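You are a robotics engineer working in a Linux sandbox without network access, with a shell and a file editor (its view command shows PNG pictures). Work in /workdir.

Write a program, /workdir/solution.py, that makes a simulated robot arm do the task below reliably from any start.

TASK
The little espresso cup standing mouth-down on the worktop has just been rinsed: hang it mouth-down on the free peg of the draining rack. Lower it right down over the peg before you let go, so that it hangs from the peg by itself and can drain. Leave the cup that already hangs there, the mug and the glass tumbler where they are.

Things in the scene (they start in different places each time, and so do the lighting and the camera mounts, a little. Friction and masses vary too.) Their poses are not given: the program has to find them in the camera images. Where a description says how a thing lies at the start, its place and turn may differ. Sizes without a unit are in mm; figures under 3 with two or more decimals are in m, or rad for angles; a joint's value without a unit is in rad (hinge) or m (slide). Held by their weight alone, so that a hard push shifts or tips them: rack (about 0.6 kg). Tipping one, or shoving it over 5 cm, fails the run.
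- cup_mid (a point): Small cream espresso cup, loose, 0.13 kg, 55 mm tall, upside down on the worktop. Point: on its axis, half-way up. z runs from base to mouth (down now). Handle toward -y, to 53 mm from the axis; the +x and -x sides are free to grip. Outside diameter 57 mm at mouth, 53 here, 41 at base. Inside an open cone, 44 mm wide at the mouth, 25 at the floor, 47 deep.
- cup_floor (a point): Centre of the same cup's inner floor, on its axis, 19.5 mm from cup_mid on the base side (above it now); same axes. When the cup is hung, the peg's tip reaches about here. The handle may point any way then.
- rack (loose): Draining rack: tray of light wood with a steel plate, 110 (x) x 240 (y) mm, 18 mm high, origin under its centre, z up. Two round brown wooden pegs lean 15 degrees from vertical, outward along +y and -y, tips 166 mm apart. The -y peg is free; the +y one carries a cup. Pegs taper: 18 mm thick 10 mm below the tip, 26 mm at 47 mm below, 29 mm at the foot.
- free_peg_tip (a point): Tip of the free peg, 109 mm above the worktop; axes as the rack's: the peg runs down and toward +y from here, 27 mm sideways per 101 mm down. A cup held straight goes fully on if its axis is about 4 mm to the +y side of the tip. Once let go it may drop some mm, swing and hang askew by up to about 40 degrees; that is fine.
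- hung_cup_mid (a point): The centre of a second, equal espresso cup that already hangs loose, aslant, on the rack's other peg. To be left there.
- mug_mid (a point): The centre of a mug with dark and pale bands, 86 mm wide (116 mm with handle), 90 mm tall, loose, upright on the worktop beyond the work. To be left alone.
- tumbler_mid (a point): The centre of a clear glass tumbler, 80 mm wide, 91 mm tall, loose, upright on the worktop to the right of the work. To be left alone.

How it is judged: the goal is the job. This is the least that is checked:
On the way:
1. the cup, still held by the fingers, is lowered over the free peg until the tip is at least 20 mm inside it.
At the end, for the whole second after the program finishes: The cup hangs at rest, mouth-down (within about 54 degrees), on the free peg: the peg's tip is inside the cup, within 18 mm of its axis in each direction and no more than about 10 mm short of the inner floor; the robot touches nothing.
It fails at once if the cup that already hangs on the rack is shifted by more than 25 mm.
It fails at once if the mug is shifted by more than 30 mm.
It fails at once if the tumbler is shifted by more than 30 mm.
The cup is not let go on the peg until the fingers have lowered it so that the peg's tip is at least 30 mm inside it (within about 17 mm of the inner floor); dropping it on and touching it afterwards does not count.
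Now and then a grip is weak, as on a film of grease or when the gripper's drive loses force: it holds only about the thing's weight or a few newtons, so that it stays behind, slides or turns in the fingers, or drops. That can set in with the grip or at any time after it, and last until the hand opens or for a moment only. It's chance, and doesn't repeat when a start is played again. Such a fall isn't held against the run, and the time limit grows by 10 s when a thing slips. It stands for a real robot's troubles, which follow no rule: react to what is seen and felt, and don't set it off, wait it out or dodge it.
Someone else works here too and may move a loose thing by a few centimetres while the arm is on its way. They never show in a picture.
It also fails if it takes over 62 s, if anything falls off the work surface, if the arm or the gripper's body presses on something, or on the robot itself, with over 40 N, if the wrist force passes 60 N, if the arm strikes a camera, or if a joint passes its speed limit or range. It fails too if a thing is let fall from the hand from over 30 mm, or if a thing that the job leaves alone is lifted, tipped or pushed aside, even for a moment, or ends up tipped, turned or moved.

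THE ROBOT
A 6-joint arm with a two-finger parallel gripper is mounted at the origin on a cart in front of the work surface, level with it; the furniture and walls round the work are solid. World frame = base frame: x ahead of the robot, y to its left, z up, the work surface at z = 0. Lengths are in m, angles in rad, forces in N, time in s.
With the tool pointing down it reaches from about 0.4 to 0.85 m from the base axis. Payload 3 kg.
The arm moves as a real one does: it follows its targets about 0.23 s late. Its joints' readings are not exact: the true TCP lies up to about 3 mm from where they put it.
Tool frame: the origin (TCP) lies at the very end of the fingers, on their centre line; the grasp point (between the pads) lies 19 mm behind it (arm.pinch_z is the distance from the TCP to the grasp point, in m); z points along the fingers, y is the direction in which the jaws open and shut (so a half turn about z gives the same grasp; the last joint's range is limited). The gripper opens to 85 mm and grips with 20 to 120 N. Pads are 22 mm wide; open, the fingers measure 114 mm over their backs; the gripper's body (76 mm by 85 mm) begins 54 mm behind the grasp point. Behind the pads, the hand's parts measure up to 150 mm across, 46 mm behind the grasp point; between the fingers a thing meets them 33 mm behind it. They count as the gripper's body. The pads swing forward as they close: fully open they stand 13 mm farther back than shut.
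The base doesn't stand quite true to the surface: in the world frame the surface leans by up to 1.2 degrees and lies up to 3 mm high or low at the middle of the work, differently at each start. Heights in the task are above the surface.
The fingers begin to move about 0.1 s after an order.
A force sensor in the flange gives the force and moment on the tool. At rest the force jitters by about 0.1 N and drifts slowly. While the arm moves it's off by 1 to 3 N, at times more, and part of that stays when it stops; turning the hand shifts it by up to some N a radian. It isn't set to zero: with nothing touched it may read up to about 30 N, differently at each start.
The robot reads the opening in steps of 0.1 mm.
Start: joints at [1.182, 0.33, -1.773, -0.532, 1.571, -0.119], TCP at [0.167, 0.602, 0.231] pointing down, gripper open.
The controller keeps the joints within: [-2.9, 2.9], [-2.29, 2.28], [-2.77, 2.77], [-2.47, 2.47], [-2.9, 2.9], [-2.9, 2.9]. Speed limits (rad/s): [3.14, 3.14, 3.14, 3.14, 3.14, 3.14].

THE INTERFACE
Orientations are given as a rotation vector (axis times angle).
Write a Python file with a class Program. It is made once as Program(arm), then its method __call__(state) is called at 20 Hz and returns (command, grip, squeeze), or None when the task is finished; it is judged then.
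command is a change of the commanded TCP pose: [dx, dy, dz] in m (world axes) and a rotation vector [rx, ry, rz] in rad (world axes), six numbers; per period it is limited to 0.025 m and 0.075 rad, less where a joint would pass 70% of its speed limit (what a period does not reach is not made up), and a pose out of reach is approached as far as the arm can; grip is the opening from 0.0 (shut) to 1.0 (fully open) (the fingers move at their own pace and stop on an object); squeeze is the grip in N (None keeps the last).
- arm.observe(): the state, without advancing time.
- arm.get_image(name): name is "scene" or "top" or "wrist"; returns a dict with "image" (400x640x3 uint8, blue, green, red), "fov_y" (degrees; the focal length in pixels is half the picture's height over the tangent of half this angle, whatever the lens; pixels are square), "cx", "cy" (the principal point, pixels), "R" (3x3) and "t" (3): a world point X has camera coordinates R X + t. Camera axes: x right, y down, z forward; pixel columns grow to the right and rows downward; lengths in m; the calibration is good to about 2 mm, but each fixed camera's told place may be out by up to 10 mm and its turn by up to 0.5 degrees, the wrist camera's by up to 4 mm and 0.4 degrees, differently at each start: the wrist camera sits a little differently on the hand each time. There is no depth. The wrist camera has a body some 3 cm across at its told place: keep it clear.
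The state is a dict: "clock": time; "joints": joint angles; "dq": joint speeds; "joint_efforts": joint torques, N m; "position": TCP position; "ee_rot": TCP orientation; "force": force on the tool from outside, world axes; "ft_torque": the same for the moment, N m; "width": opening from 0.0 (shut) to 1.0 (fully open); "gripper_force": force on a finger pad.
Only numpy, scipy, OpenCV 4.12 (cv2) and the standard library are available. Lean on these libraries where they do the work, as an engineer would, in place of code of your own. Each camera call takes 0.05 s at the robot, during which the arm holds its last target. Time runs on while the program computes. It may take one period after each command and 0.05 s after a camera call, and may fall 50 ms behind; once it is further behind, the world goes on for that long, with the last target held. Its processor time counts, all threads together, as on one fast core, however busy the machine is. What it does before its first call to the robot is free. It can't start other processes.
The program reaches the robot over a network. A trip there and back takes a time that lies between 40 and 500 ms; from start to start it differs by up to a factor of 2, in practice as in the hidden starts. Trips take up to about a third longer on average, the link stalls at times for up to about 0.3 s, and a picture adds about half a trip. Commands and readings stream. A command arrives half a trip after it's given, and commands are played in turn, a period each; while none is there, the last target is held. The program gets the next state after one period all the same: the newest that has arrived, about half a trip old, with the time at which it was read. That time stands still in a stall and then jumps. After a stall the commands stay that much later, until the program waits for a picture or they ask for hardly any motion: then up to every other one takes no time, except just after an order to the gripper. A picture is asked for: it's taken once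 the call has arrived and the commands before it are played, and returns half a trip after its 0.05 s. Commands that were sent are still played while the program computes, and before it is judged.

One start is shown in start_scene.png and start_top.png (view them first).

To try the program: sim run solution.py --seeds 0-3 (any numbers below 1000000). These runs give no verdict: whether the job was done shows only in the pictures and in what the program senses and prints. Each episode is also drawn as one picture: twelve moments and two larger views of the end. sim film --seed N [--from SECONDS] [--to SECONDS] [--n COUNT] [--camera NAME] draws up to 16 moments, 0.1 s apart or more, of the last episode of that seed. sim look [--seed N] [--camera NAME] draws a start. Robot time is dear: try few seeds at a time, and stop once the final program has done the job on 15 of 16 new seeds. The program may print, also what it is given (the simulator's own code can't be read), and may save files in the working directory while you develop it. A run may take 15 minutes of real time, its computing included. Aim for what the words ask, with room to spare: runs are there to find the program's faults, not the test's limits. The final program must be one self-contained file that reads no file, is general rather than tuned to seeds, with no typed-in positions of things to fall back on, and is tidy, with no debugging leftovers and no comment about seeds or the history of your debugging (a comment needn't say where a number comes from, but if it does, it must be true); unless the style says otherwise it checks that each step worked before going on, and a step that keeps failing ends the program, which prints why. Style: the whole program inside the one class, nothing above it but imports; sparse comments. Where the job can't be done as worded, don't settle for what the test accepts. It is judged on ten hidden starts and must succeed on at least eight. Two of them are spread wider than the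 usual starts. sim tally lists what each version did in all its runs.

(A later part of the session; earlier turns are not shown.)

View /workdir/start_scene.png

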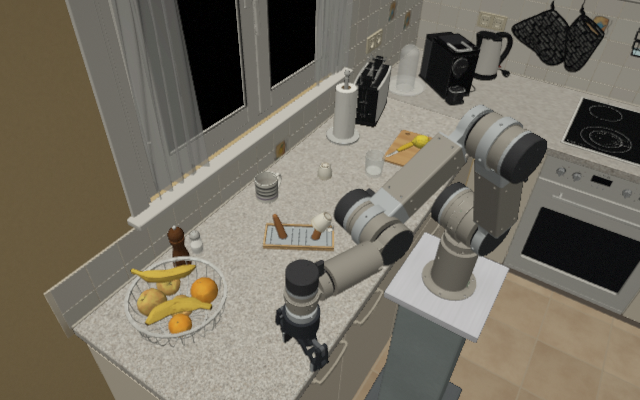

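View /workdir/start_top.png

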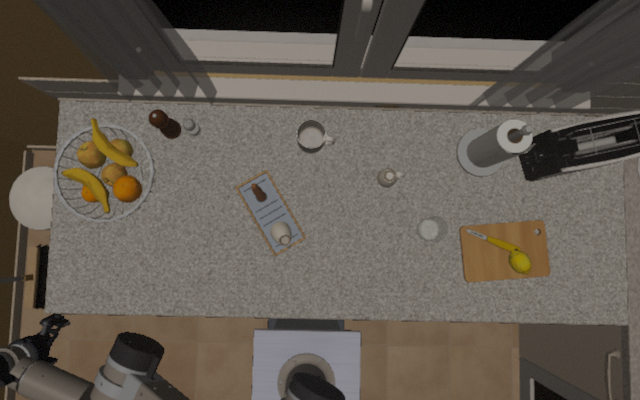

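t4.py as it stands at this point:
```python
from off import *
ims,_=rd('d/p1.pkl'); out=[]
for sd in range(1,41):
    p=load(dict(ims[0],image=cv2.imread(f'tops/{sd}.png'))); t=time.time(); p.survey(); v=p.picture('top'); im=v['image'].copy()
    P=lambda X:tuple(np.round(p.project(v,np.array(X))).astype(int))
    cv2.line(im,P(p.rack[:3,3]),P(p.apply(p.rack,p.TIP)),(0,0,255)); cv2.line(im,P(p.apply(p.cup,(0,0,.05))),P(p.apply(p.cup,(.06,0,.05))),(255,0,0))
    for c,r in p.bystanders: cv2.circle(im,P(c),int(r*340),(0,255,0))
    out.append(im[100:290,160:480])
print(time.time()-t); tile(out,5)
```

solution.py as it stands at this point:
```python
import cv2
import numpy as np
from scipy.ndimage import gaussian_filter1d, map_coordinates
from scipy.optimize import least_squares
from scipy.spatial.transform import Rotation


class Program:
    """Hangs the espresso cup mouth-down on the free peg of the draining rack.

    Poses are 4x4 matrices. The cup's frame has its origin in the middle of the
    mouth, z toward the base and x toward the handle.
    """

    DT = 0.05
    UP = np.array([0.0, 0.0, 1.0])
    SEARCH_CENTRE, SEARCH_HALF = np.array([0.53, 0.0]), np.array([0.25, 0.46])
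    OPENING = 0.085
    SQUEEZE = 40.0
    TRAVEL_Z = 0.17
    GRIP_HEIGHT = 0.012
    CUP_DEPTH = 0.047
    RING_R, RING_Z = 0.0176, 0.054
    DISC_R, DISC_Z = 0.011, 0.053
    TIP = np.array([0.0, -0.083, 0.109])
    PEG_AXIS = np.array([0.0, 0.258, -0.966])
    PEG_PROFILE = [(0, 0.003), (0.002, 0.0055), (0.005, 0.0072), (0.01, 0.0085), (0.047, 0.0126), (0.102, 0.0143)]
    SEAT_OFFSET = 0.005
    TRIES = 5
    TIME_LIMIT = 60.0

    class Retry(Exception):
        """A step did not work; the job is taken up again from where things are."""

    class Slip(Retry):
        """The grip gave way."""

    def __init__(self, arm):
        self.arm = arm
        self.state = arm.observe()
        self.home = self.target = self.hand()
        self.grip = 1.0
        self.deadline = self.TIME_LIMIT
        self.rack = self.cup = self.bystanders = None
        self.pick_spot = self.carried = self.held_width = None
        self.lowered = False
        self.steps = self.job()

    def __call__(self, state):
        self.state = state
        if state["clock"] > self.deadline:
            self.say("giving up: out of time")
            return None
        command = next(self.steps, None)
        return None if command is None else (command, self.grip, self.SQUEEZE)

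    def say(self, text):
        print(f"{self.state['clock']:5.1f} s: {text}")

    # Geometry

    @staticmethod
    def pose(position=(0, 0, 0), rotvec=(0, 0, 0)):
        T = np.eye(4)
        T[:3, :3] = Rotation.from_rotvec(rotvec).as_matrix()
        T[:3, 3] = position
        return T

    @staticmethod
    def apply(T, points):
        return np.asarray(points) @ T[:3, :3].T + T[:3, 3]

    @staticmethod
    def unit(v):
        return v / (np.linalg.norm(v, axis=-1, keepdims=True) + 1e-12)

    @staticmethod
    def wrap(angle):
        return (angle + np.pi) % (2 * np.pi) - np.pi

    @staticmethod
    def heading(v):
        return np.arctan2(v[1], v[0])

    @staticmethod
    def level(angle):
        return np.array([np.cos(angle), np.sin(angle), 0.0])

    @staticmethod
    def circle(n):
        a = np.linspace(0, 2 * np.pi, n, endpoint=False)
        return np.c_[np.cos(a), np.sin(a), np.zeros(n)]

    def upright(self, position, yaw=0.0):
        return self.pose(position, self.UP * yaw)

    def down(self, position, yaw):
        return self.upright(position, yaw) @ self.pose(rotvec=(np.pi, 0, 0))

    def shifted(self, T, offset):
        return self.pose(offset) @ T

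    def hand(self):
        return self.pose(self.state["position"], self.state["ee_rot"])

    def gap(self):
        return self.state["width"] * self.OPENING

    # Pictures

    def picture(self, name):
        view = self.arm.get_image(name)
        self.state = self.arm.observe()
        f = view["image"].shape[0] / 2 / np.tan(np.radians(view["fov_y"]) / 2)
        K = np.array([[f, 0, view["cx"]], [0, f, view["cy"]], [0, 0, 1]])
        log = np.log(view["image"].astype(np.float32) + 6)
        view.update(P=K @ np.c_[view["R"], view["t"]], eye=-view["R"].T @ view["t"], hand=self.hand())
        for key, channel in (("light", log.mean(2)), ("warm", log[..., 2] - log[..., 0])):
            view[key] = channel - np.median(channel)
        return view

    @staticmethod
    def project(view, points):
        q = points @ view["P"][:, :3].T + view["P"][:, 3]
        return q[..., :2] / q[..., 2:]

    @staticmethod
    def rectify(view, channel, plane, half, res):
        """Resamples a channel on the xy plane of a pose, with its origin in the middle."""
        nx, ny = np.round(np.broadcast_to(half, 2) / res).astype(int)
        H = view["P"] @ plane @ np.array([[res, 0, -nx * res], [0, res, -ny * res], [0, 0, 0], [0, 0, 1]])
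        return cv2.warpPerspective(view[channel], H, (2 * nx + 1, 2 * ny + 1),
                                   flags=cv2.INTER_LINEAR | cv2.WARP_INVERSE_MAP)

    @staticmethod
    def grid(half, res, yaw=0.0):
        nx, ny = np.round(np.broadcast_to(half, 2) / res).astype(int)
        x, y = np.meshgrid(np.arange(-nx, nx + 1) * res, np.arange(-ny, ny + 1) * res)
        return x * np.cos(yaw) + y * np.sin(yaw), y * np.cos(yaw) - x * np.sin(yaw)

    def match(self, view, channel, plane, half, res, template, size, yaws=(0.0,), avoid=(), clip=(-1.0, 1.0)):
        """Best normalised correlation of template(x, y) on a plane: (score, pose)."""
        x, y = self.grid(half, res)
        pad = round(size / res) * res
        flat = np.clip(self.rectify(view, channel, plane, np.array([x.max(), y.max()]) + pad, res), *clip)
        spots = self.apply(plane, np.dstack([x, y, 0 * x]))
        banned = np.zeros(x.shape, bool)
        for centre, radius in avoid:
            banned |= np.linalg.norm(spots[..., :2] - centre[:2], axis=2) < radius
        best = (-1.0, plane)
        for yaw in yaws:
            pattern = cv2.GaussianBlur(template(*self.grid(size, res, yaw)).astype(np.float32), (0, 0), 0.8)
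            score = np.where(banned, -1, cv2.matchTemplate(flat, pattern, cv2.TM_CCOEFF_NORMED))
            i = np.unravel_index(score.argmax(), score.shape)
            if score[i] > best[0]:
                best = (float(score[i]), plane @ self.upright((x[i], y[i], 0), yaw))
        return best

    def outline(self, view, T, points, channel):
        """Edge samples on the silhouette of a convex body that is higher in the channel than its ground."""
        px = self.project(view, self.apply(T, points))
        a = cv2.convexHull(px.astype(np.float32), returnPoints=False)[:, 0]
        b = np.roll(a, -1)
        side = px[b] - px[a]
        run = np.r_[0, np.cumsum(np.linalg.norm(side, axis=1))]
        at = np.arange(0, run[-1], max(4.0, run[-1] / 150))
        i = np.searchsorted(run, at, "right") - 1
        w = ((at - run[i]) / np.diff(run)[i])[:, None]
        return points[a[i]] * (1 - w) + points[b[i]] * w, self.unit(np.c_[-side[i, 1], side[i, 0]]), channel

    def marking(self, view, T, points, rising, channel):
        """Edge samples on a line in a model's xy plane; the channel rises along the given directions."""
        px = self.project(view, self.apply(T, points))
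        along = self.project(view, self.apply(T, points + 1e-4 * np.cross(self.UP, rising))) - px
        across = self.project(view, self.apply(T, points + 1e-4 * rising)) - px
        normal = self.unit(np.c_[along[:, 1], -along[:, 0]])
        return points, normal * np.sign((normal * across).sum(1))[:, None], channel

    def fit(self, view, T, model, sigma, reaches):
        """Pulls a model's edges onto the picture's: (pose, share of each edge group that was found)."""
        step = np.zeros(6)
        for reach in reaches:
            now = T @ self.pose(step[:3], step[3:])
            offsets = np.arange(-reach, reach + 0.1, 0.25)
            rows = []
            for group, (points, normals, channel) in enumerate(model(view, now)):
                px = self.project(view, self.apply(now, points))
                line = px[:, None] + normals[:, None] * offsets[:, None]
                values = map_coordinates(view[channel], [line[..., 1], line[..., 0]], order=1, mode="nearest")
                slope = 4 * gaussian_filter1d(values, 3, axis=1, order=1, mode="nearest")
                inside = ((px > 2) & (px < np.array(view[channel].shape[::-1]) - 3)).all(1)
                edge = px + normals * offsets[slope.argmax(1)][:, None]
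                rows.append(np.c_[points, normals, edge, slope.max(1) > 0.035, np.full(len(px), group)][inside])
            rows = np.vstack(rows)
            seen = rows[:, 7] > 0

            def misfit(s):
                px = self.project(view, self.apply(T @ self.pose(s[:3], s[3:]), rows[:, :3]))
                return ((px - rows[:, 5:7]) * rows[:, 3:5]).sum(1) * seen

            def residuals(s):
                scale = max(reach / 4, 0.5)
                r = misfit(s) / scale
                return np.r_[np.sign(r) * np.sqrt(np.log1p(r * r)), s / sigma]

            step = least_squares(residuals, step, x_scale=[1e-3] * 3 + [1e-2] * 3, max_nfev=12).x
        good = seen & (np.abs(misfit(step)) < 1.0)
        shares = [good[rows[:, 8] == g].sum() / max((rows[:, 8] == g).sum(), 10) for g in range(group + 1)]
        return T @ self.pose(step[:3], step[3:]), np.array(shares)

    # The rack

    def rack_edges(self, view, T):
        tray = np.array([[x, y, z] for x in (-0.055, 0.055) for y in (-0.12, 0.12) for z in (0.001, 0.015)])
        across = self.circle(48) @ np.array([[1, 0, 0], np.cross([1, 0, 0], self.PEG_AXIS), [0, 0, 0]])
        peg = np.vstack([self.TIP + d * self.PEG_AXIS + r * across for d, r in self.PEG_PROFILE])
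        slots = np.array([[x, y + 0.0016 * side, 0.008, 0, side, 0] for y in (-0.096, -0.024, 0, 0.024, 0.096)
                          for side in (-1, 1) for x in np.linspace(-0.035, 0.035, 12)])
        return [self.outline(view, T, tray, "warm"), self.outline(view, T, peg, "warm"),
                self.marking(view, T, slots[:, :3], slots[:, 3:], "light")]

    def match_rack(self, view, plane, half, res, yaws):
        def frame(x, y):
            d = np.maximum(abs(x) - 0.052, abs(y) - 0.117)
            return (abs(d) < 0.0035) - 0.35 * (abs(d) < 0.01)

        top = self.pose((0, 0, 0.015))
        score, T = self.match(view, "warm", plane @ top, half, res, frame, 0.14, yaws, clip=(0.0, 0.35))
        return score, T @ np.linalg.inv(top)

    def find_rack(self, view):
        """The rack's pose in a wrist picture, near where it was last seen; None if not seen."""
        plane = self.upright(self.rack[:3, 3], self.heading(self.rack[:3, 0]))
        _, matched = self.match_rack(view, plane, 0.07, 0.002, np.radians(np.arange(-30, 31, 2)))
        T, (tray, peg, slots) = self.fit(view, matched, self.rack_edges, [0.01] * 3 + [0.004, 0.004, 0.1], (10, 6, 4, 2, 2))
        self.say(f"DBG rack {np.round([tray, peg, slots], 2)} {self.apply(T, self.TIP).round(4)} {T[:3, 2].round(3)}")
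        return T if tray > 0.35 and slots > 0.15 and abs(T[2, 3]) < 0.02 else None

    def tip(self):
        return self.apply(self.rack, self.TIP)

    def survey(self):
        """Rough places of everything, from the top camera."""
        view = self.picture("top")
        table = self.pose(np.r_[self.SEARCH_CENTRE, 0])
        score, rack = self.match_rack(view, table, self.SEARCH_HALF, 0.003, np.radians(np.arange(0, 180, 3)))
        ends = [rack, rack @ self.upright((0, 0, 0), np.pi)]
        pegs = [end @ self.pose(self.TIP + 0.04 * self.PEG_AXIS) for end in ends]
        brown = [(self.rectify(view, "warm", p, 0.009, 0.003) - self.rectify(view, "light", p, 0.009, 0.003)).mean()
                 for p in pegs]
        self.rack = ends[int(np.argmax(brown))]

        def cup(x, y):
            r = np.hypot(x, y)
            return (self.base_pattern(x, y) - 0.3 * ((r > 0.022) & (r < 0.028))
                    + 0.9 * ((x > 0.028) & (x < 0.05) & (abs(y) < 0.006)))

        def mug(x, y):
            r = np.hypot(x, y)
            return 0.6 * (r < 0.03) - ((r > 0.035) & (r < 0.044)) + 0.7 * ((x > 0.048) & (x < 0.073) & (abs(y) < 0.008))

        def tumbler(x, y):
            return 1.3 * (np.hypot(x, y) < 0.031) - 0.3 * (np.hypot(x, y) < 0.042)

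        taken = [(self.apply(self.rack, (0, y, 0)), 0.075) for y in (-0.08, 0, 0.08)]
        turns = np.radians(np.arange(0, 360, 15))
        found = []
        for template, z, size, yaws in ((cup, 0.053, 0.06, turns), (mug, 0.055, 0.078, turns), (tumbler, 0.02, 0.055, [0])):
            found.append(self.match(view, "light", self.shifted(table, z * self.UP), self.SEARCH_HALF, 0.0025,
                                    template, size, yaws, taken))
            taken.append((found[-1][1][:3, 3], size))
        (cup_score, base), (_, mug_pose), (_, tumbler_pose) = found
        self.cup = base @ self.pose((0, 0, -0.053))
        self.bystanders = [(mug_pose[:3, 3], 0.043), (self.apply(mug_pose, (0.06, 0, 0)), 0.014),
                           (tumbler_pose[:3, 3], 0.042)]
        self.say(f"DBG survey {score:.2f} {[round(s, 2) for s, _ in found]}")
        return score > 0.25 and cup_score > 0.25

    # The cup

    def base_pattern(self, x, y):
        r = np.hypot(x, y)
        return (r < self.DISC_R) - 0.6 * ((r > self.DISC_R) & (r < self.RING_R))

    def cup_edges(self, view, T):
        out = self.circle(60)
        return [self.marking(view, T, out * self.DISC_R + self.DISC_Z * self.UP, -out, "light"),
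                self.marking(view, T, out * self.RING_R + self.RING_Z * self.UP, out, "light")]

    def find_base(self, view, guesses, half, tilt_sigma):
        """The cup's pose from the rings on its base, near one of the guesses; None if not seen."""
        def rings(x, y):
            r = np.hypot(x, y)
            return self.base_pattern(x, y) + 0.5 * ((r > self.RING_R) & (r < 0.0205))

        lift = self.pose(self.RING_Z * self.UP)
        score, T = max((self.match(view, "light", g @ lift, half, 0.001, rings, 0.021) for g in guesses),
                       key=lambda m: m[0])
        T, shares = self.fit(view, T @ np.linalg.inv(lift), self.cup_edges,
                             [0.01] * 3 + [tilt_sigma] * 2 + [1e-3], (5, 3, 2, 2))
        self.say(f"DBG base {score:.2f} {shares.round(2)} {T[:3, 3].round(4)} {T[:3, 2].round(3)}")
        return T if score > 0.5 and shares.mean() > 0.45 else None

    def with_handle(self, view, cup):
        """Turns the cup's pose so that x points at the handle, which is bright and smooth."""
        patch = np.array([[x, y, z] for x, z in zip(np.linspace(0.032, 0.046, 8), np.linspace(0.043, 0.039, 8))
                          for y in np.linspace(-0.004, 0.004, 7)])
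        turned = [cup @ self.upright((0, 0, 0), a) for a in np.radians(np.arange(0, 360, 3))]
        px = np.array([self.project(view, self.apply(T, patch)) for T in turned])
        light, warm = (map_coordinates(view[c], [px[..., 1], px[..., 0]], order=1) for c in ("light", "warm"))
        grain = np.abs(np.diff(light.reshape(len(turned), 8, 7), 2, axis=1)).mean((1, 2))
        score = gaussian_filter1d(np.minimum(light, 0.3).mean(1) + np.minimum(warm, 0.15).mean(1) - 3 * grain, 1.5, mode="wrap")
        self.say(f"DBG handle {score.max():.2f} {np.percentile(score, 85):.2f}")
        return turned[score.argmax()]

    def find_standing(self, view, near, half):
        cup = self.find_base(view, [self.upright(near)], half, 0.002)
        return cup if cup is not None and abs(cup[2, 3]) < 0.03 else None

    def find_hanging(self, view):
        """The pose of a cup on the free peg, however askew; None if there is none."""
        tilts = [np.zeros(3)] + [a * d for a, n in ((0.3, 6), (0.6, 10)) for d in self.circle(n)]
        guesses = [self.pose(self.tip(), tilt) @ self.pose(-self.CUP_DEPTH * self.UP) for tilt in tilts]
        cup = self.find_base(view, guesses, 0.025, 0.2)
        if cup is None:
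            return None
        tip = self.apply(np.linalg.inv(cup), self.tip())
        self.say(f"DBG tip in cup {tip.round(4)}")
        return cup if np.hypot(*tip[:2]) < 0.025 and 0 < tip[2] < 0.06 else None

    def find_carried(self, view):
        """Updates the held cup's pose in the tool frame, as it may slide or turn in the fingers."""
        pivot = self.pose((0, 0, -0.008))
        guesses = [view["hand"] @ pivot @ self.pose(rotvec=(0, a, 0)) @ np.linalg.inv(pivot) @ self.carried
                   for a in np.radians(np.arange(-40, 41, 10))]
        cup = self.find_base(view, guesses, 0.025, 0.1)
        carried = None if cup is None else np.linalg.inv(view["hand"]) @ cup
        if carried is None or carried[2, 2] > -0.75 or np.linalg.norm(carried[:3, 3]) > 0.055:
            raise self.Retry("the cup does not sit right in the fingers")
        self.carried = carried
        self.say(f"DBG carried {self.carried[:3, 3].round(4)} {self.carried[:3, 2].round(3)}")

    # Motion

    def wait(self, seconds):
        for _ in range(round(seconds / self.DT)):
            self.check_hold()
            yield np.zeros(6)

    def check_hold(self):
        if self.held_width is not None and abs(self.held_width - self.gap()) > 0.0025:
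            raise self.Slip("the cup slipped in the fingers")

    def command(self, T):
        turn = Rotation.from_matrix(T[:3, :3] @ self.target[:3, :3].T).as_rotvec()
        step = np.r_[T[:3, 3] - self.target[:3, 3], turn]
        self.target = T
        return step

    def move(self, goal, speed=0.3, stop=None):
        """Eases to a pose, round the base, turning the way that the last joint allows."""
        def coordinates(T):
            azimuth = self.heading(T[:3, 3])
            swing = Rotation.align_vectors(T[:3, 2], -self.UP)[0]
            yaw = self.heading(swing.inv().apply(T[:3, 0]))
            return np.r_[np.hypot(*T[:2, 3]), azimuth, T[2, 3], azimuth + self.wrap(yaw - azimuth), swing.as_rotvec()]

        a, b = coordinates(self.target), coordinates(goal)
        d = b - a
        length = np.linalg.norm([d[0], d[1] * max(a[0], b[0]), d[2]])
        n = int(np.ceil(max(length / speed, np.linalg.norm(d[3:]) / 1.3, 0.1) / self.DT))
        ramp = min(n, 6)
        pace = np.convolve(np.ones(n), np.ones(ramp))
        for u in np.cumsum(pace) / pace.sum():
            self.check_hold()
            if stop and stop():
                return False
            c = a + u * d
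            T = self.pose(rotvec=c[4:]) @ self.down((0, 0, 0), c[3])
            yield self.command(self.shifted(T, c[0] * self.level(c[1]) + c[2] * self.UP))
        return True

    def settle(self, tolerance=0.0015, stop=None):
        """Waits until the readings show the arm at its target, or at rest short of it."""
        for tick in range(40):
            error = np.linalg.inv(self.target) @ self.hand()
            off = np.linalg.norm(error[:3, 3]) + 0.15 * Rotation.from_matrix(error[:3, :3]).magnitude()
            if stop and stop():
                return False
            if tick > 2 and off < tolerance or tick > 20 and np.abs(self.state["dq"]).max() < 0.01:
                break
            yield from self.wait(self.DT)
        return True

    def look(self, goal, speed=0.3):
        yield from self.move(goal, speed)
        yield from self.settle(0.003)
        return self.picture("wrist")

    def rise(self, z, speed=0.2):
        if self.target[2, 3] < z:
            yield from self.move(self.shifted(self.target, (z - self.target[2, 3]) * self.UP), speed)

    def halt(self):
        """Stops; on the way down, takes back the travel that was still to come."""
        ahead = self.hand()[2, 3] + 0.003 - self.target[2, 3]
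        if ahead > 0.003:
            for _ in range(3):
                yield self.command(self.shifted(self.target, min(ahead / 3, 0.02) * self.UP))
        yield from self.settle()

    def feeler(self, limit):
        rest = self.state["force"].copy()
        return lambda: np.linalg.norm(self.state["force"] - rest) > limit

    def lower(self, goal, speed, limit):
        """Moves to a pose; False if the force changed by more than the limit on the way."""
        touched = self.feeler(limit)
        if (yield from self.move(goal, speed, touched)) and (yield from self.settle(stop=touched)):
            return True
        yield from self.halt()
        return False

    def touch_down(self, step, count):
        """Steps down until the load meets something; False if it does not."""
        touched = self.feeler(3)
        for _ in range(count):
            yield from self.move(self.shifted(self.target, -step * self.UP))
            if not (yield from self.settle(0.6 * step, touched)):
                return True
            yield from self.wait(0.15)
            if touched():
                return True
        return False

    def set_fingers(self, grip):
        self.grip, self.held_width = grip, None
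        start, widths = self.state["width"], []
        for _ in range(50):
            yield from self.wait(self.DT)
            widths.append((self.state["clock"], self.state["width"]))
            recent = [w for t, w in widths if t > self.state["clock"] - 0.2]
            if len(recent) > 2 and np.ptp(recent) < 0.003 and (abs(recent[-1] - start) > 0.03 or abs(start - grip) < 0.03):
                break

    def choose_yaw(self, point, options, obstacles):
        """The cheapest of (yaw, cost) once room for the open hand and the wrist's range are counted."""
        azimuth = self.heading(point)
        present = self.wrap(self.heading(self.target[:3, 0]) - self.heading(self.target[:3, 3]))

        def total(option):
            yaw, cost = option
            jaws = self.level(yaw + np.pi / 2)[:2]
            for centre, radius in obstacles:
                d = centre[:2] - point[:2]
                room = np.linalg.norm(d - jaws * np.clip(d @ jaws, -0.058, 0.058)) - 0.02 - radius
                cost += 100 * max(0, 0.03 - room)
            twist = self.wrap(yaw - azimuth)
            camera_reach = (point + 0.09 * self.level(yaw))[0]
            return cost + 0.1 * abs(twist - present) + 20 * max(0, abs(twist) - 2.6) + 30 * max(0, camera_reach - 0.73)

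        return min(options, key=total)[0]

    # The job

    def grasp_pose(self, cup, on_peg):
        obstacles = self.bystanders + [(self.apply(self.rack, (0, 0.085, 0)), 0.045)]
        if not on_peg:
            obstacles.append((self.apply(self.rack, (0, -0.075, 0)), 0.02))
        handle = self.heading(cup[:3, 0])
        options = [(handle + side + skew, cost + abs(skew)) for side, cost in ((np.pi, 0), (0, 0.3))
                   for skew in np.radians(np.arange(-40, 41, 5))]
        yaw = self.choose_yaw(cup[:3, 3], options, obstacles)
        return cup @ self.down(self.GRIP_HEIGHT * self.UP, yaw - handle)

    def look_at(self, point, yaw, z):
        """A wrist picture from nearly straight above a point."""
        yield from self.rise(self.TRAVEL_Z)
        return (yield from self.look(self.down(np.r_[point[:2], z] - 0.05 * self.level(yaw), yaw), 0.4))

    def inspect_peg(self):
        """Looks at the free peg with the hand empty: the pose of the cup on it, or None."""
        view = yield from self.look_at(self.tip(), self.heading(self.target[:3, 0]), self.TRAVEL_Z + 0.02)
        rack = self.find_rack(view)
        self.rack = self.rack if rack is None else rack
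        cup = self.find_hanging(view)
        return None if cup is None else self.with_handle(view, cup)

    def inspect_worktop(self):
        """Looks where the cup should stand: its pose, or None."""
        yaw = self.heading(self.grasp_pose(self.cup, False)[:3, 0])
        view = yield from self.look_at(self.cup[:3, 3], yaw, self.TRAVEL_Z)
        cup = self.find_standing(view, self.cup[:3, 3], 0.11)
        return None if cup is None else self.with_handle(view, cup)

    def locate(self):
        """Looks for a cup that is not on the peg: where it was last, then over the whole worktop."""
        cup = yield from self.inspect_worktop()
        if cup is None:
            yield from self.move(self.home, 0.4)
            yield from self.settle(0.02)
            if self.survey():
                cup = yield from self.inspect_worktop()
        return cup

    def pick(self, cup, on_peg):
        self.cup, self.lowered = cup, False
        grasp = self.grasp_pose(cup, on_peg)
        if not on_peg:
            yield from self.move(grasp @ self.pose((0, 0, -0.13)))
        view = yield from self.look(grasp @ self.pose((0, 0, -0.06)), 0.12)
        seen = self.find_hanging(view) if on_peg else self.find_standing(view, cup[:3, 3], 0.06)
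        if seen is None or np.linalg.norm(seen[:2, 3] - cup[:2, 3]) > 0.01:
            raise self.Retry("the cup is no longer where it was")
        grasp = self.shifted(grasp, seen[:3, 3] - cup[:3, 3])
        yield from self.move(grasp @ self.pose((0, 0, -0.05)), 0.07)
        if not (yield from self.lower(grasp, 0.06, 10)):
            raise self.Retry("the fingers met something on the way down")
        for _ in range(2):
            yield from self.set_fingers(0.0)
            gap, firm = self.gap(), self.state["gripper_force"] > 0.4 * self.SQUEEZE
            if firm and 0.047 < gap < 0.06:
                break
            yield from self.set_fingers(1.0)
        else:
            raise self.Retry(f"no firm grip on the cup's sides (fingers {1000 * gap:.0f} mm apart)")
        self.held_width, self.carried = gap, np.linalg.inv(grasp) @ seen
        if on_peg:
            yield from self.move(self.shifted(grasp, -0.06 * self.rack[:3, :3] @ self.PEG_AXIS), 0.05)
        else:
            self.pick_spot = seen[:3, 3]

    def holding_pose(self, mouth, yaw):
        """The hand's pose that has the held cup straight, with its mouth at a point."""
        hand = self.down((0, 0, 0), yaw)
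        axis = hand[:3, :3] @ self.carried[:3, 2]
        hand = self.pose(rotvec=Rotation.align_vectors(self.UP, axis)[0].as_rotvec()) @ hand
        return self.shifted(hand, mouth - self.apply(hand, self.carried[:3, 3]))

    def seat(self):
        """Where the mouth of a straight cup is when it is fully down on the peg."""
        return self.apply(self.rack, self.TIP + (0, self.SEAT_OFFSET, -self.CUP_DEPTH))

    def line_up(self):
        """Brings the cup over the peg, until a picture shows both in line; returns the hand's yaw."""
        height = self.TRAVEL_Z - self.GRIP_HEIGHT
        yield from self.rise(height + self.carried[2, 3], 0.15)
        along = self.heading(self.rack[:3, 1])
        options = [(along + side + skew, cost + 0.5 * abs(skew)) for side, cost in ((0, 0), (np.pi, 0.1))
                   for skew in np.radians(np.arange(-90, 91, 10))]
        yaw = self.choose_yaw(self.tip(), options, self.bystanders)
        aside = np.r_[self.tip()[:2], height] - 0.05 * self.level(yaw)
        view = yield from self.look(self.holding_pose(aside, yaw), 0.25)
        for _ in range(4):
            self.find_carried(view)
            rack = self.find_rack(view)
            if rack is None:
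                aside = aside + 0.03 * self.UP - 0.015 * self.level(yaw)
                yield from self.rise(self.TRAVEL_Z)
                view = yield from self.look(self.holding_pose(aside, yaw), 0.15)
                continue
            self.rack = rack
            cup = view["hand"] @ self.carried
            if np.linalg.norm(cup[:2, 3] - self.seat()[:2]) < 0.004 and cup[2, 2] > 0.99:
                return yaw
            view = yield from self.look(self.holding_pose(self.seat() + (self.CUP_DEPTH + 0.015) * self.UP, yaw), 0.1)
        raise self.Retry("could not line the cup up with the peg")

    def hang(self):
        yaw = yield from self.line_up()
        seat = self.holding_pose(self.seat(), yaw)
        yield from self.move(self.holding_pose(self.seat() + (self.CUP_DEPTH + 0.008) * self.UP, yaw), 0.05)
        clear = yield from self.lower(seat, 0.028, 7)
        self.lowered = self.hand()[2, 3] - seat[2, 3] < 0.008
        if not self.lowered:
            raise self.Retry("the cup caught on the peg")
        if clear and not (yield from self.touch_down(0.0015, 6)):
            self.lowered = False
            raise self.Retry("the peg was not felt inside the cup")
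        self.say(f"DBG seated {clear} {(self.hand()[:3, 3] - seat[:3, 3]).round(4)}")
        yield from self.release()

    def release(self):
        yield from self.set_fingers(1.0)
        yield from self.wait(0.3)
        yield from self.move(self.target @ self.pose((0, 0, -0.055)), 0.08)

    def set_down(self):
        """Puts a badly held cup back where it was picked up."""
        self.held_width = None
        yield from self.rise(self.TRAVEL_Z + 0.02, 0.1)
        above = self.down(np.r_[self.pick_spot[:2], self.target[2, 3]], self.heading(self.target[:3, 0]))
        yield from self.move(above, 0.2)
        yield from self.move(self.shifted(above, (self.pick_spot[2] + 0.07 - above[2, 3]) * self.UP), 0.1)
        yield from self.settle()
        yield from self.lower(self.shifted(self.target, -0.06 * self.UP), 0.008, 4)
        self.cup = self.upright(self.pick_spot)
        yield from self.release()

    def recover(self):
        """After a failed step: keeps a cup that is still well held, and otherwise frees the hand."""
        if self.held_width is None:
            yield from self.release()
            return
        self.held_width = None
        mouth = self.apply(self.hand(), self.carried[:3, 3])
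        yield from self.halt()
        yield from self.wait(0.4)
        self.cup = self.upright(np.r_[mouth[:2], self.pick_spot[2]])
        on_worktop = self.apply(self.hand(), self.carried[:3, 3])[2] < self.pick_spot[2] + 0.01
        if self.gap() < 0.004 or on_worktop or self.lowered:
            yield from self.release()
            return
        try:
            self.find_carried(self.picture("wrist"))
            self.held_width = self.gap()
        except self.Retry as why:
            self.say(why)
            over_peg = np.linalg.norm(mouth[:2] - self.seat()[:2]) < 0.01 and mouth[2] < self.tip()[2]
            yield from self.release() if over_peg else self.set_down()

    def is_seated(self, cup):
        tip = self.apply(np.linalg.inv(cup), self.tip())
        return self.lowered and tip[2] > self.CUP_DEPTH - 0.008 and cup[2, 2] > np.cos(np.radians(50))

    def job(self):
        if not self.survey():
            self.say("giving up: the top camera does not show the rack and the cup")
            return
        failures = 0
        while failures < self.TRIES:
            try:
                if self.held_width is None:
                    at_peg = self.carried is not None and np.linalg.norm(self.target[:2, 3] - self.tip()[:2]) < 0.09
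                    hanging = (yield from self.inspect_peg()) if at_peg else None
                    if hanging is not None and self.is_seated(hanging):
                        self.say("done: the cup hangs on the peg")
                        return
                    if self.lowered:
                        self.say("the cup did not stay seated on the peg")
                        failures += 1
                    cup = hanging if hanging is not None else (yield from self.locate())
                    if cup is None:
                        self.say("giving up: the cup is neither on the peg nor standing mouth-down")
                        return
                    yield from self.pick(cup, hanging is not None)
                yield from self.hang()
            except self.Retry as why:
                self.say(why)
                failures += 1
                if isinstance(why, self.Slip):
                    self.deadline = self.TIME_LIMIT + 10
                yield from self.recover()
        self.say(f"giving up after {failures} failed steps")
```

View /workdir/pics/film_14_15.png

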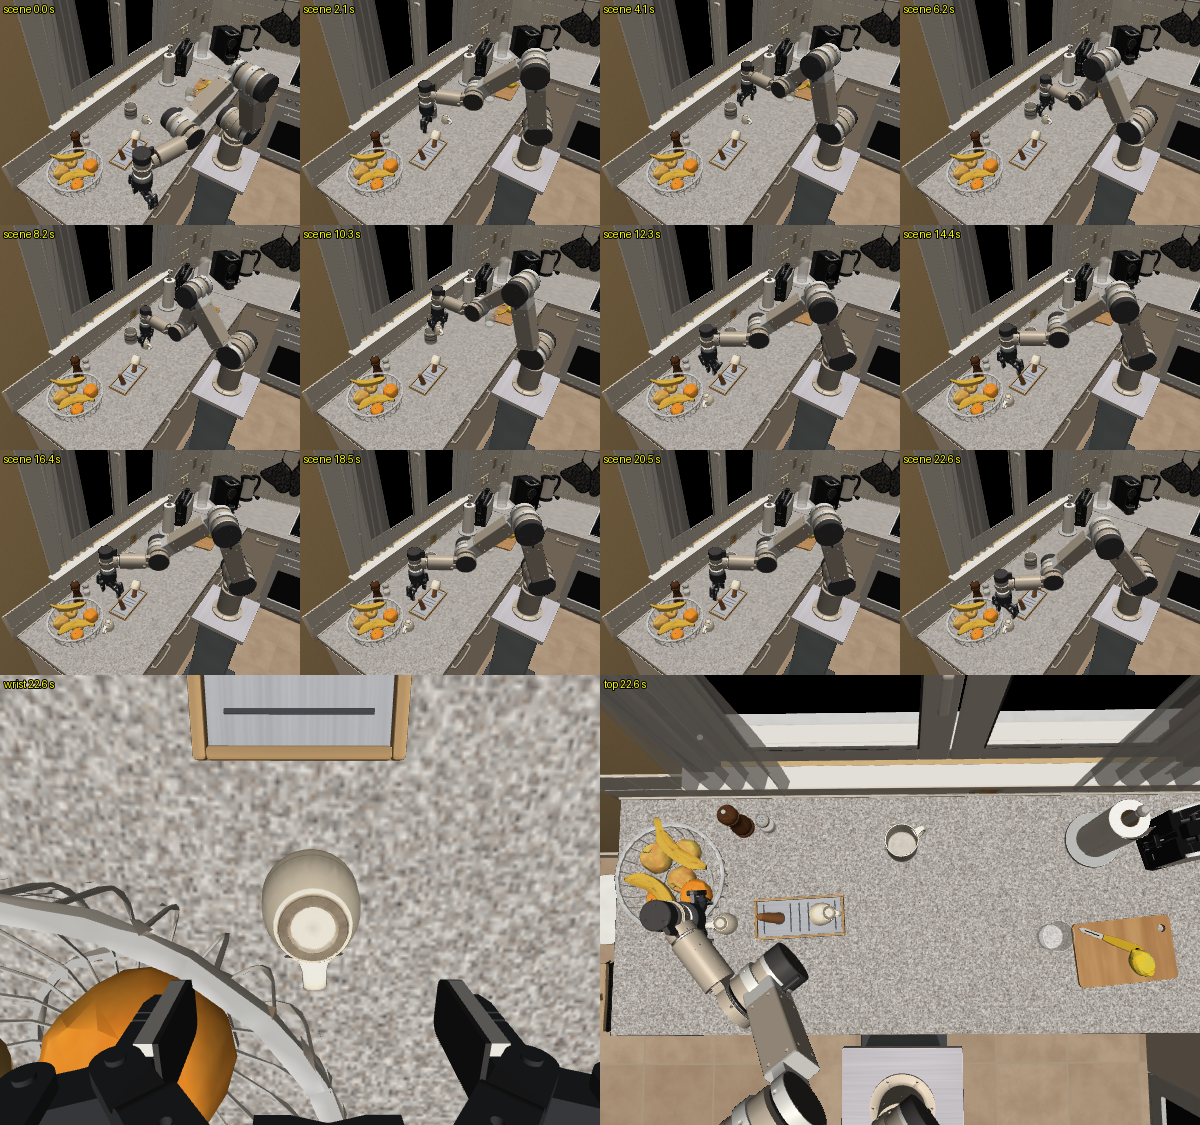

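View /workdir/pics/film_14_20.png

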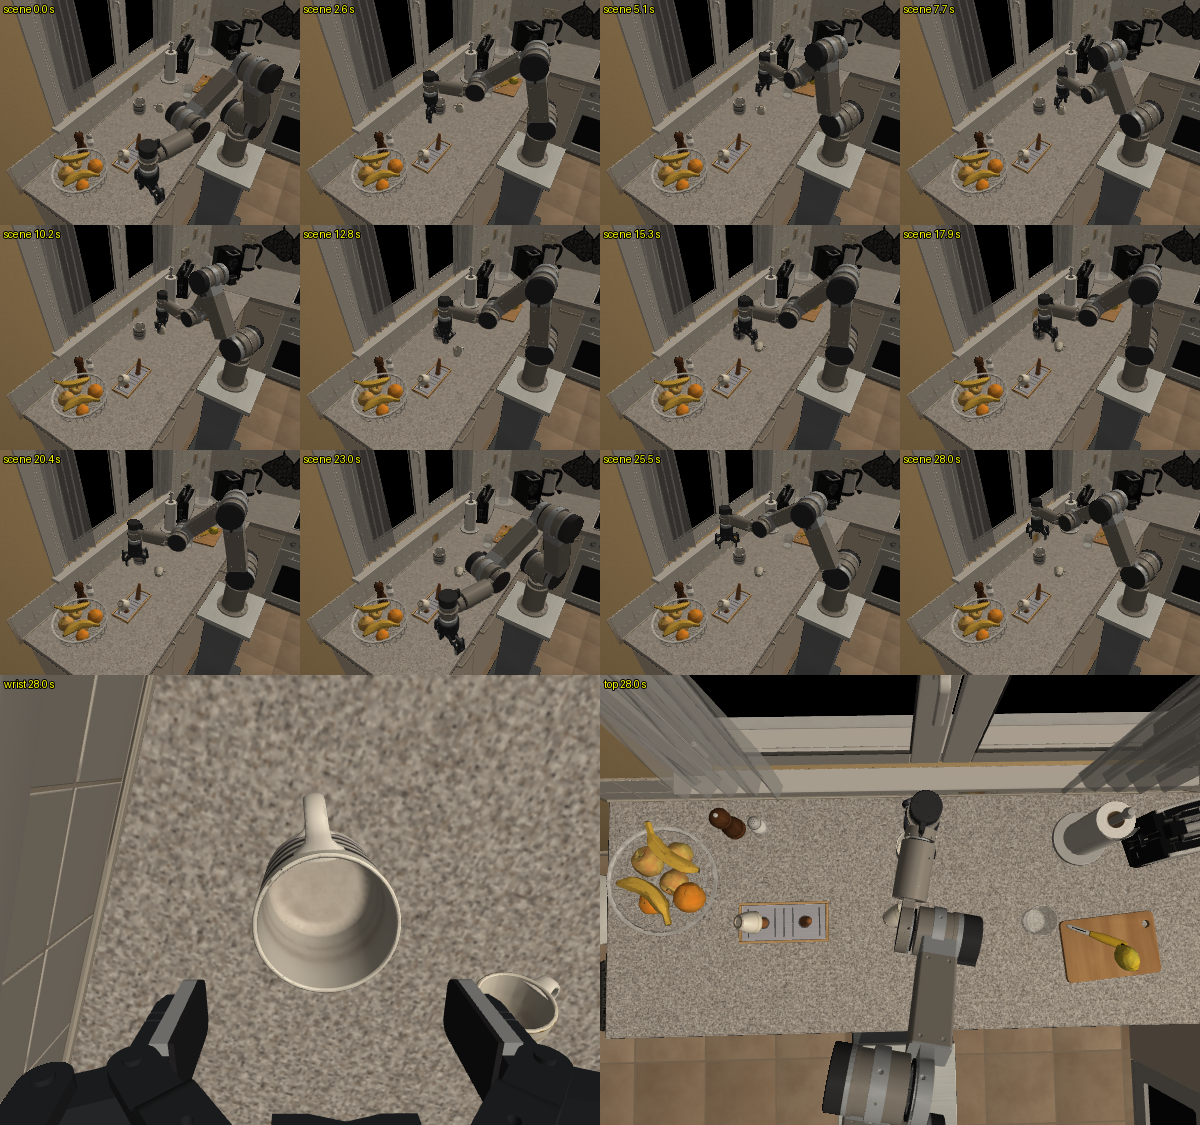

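```bash
cd /workdir; python3 - <<'E'
s=open('solution.py').read()
def rep(a,b):
    global s
    assert s.count(a)==1,a
    s=s.replace(a,b)
rep('''        banned = np.zeros(x.shape, bool)
''','''        n = round(size / res)
        mean, square = (cv2.blur(m, (2 * n + 1,) * 2)[n:-n, n:-n] for m in (flat, flat * flat))
        banned = square - mean * mean < 0.02 ** 2
''')
rep('''((cup, 0.053, 0.06, turns), (mug, 0.055, 0.078, turns), (tumbler''','''((mug, 0.055, 0.078, turns), (cup, 0.053, 0.06, turns), (tumbler''')
rep('''(cup_score, base), (_, mug_pose), (_, tumbler_pose)''','''(_, mug_pose), (cup_score, base), (_, tumbler_pose)''')
rep('''        self.say(f"DBG survey''','''        self.clutter = self.find_clutter(view, self.shifted(table, 0.06 * self.UP), taken)
        self.say(f"DBG survey''')
rep('''    def survey(self):''','''    def find_clutter(self, view, plane, known):
        """Points where something other than the known things differs from the worktop."""
        half, res = self.SEARCH_HALF + 0.12, 0.005
        light, warm = (cv2.GaussianBlur(self.rectify(view, c, plane, half, res), (0, 0), 1) for c in ("light", "warm"))
        odd = (np.abs(light - np.median(light)) > 0.25) | (np.abs(warm - np.median(warm)) > 0.2)
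        points = np.dstack(self.grid(half, res))[odd] + plane[:2, 3]
        for centre, radius in known:
            points = points[np.linalg.norm(points - centre[:2], axis=1) > radius + 0.015]
        return points

    def survey(self):''')
rep("self.bystanders = None","self.bystanders = self.clutter = None")
rep("> 0.0025:\n            raise self.Slip","> 0.0012:\n            raise self.Slip")
rep("np.linalg.norm(d[3:]) / 1.3, 0.1)","np.linalg.norm(d[3:]) / 1.3, abs(d[3] - d[1]) / 1.6, 0.1)")
rep('''    def look(self, goal, speed=0.3):
        yield from self.move(goal, speed)
        yield from self.settle(0.003)
        return self.picture("wrist")
''','''    def look(self, goal, speed):
        yield from self.move(goal, speed)
        yield from self.settle(0.003)
        return self.picture("wrist")

    def viewpoint(self, point, yaw, z):
        """A place within reach from which the wrist camera looks nearly straight down on a point."""
        xy = point[:2] - 0.05 * self.level(yaw)[:2]
        return np.r_[self.unit(xy) * np.clip(np.linalg.norm(xy), *self.REACH), z]
''')
rep("    OPENING =","    REACH = (0.38, 0.8)\n    OPENING =")
rep("self.down(np.r_[point[:2], z] - 0.05 * self.level(yaw), yaw), 0.4)","self.down(self.viewpoint(point, yaw, z), yaw), 0.4)")
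rep("aside = np.r_[self.tip()[:2], height] - 0.05 * self.level(yaw)","aside = self.viewpoint(self.tip(), yaw, height)")
rep("self.holding_pose(aside, yaw), 0.25)","self.holding_pose(aside, yaw), 0.15)")
rep("aside = aside + 0.03 * self.UP - 0.015 * self.level(yaw)","aside = aside + 0.04 * self.UP")
a=s.index("    def choose_yaw"); b=s.index("    # The job")
s=s[:a]+'''    def room(self, point, yaw, things):
        """The gaps between the open hand, seen from above, and things given as (centres, radius)."""
        jaws = self.level(yaw + np.pi / 2)[:2]
        gaps = []
        for centres, radius in things:
            d = np.atleast_2d(centres)[:, :2] - point[:2]
            d = d - np.outer(np.clip(d @ jaws, -0.058, 0.058), jaws)
            gaps.append(np.linalg.norm(d, axis=1).min(initial=1.0) - 0.02 - radius)
        return np.array(gaps)

    def choose_yaw(self, point, options, things):
        """The cheapest of (yaw, cost) once room for the hand and camera and the wrist's range are counted."""
        present = self.wrap(self.heading(self.target[:3, 0]) - self.heading(self.target[:3, 3]))

        def total(option):
            yaw, cost = option
            twist = self.wrap(yaw - self.heading(point))
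            cramped = np.maximum(0, 0.03 - self.room(point, yaw, things)).sum()
            toward_wall = max(0, (point + 0.09 * self.level(yaw))[0] - 0.73)
            return cost + 100 * cramped + 30 * toward_wall + 0.1 * abs(twist - present) + 50 * max(0, abs(twist) - 2.6)

        return min(options, key=total)[0]

    def obstacles(self, at_peg):
        things = self.bystanders + [(self.clutter, 0.0), (self.apply(self.rack, (0, 0.085, 0)), 0.045)]
        return things if at_peg else things + [(self.apply(self.rack, (0, -0.075, 0)), 0.02)]

'''+s[b:]
rep('''        obstacles = self.bystanders + [(self.apply(self.rack, (0, 0.085, 0)), 0.045)]
        if not on_peg:
            obstacles.append((self.apply(self.rack, (0, -0.075, 0)), 0.02))
''','')
rep("options, obstacles)\n        return cup","options, self.obstacles(on_peg))\n        return cup")
rep("options, self.bystanders)","options, self.obstacles(True))")
rep('''        view = yield from self.look(grasp @ self.pose((0, 0, -0.06)), 0.12)
''','''        room = self.room(grasp[:3, 3], self.heading(grasp[:3, 0]), self.obstacles(on_peg)).min()
        self.say(f"DBG room {room:.3f} skew {np.degrees(self.heading((np.linalg.inv(cup) @ grasp)[:3, 0])):.0f}")
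        care = 0.3 if room < 0.005 else 1.0
        if not (yield from self.lower(grasp @ self.pose((0, 0, -0.06)), 0.12 * care, 10)):
            raise self.Retry("the hand met something above the cup")
        view = self.picture("wrist")
''')
rep("self.lower(grasp, 0.06, 10)","self.lower(grasp, 0.06 * care, 10)")
rep('''        if not on_peg:
            yield from self.move(grasp @ self.pose((0, 0, -0.13)))
''','''        yield from self.move(grasp @ self.pose((0, 0, -0.1 if on_peg else -0.13)))
''')
open('solution.py','w').write(s)
t=open('t4.py').read().replace("    out.append(im[100:290,160:480])","    for c in p.clutter: im[P(np.r_[c,.06])[::-1]]=(255,0,255)\n    out.append(im[90:320,100:540])").replace("tile(out,5)","tile(out[::2],4)")
open('t4.py','w').write(t)
E
python3 t4.py | cut -c13- | paste - - - -
```

View /workdir/m.png

```text
 survey 0.66 [0.73, 0.49, 0.74]	 survey 0.52 [0.71, 0.52, 0.84]	 survey 0.60 [0.8, 0.42, 0.77]	 survey 0.62 [0.75, 0.58, 0.79]
 survey 0.47 [0.74, 0.62, 0.73]	 survey 0.56 [0.78, 0.58, 0.81]	 survey 0.65 [0.71, 0.6, 0.77]	 survey 0.57 [0.76, 0.6, 0.76]
 survey 0.49 [0.75, 0.56, 0.78]	 survey 0.56 [0.81, 0.58, 0.74]	 survey 0.65 [0.71, 0.42, 0.76]	 survey 0.55 [0.74, 0.68, 0.74]
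 survey 0.65 [0.74, 0.62, 0.8]	 survey 0.65 [0.75, 0.47, 0.77]	 survey 0.62 [0.76, 0.59, 0.77]	 survey 0.53 [0.77, 0.61, 0.72]
 survey 0.64 [0.71, 0.55, 0.78]	 survey 0.55 [0.73, 0.54, 0.77]	 survey 0.43 [0.76, 0.58, 0.71]	 survey 0.57 [0.69, 0.43, 0.68]
 survey 0.50 [0.75, 0.57, 0.72]	 survey 0.52 [0.78, 0.64, 0.78]	 survey 0.59 [0.69, 0.56, 0.75]	 survey 0.62 [0.72, 0.62, 0.77]
 survey 0.62 [0.74, 0.53, 0.78]	 survey 0.58 [0.74, 0.6, 0.79]	 survey 0.52 [0.72, 0.57, 0.68]	 survey 0.60 [0.73, 0.63, 0.77]
 survey 0.56 [0.74, 0.63, 0.76]	 survey 0.54 [0.71, 0.46, 0.66]	 survey 0.56 [0.53, 0.5, 0.68]	 survey 0.61 [0.73, 0.46, 0.74]
 survey 0.54 [0.78, 0.53, 0.74]	 survey 0.54 [0.78, 0.67, 0.75]	 survey 0.62 [0.74, 0.6, 0.8]	 survey 0.61 [0.72, 0.52, 0.81]
 survey 0.61 [0.73, 0.57, 0.81]	 survey 0.65 [0.76, 0.61, 0.82]	 survey 0.53 [0.76, 0.57, 0.81]	 survey 0.57 [0.73, 0.64, 0.84]
2058105
```

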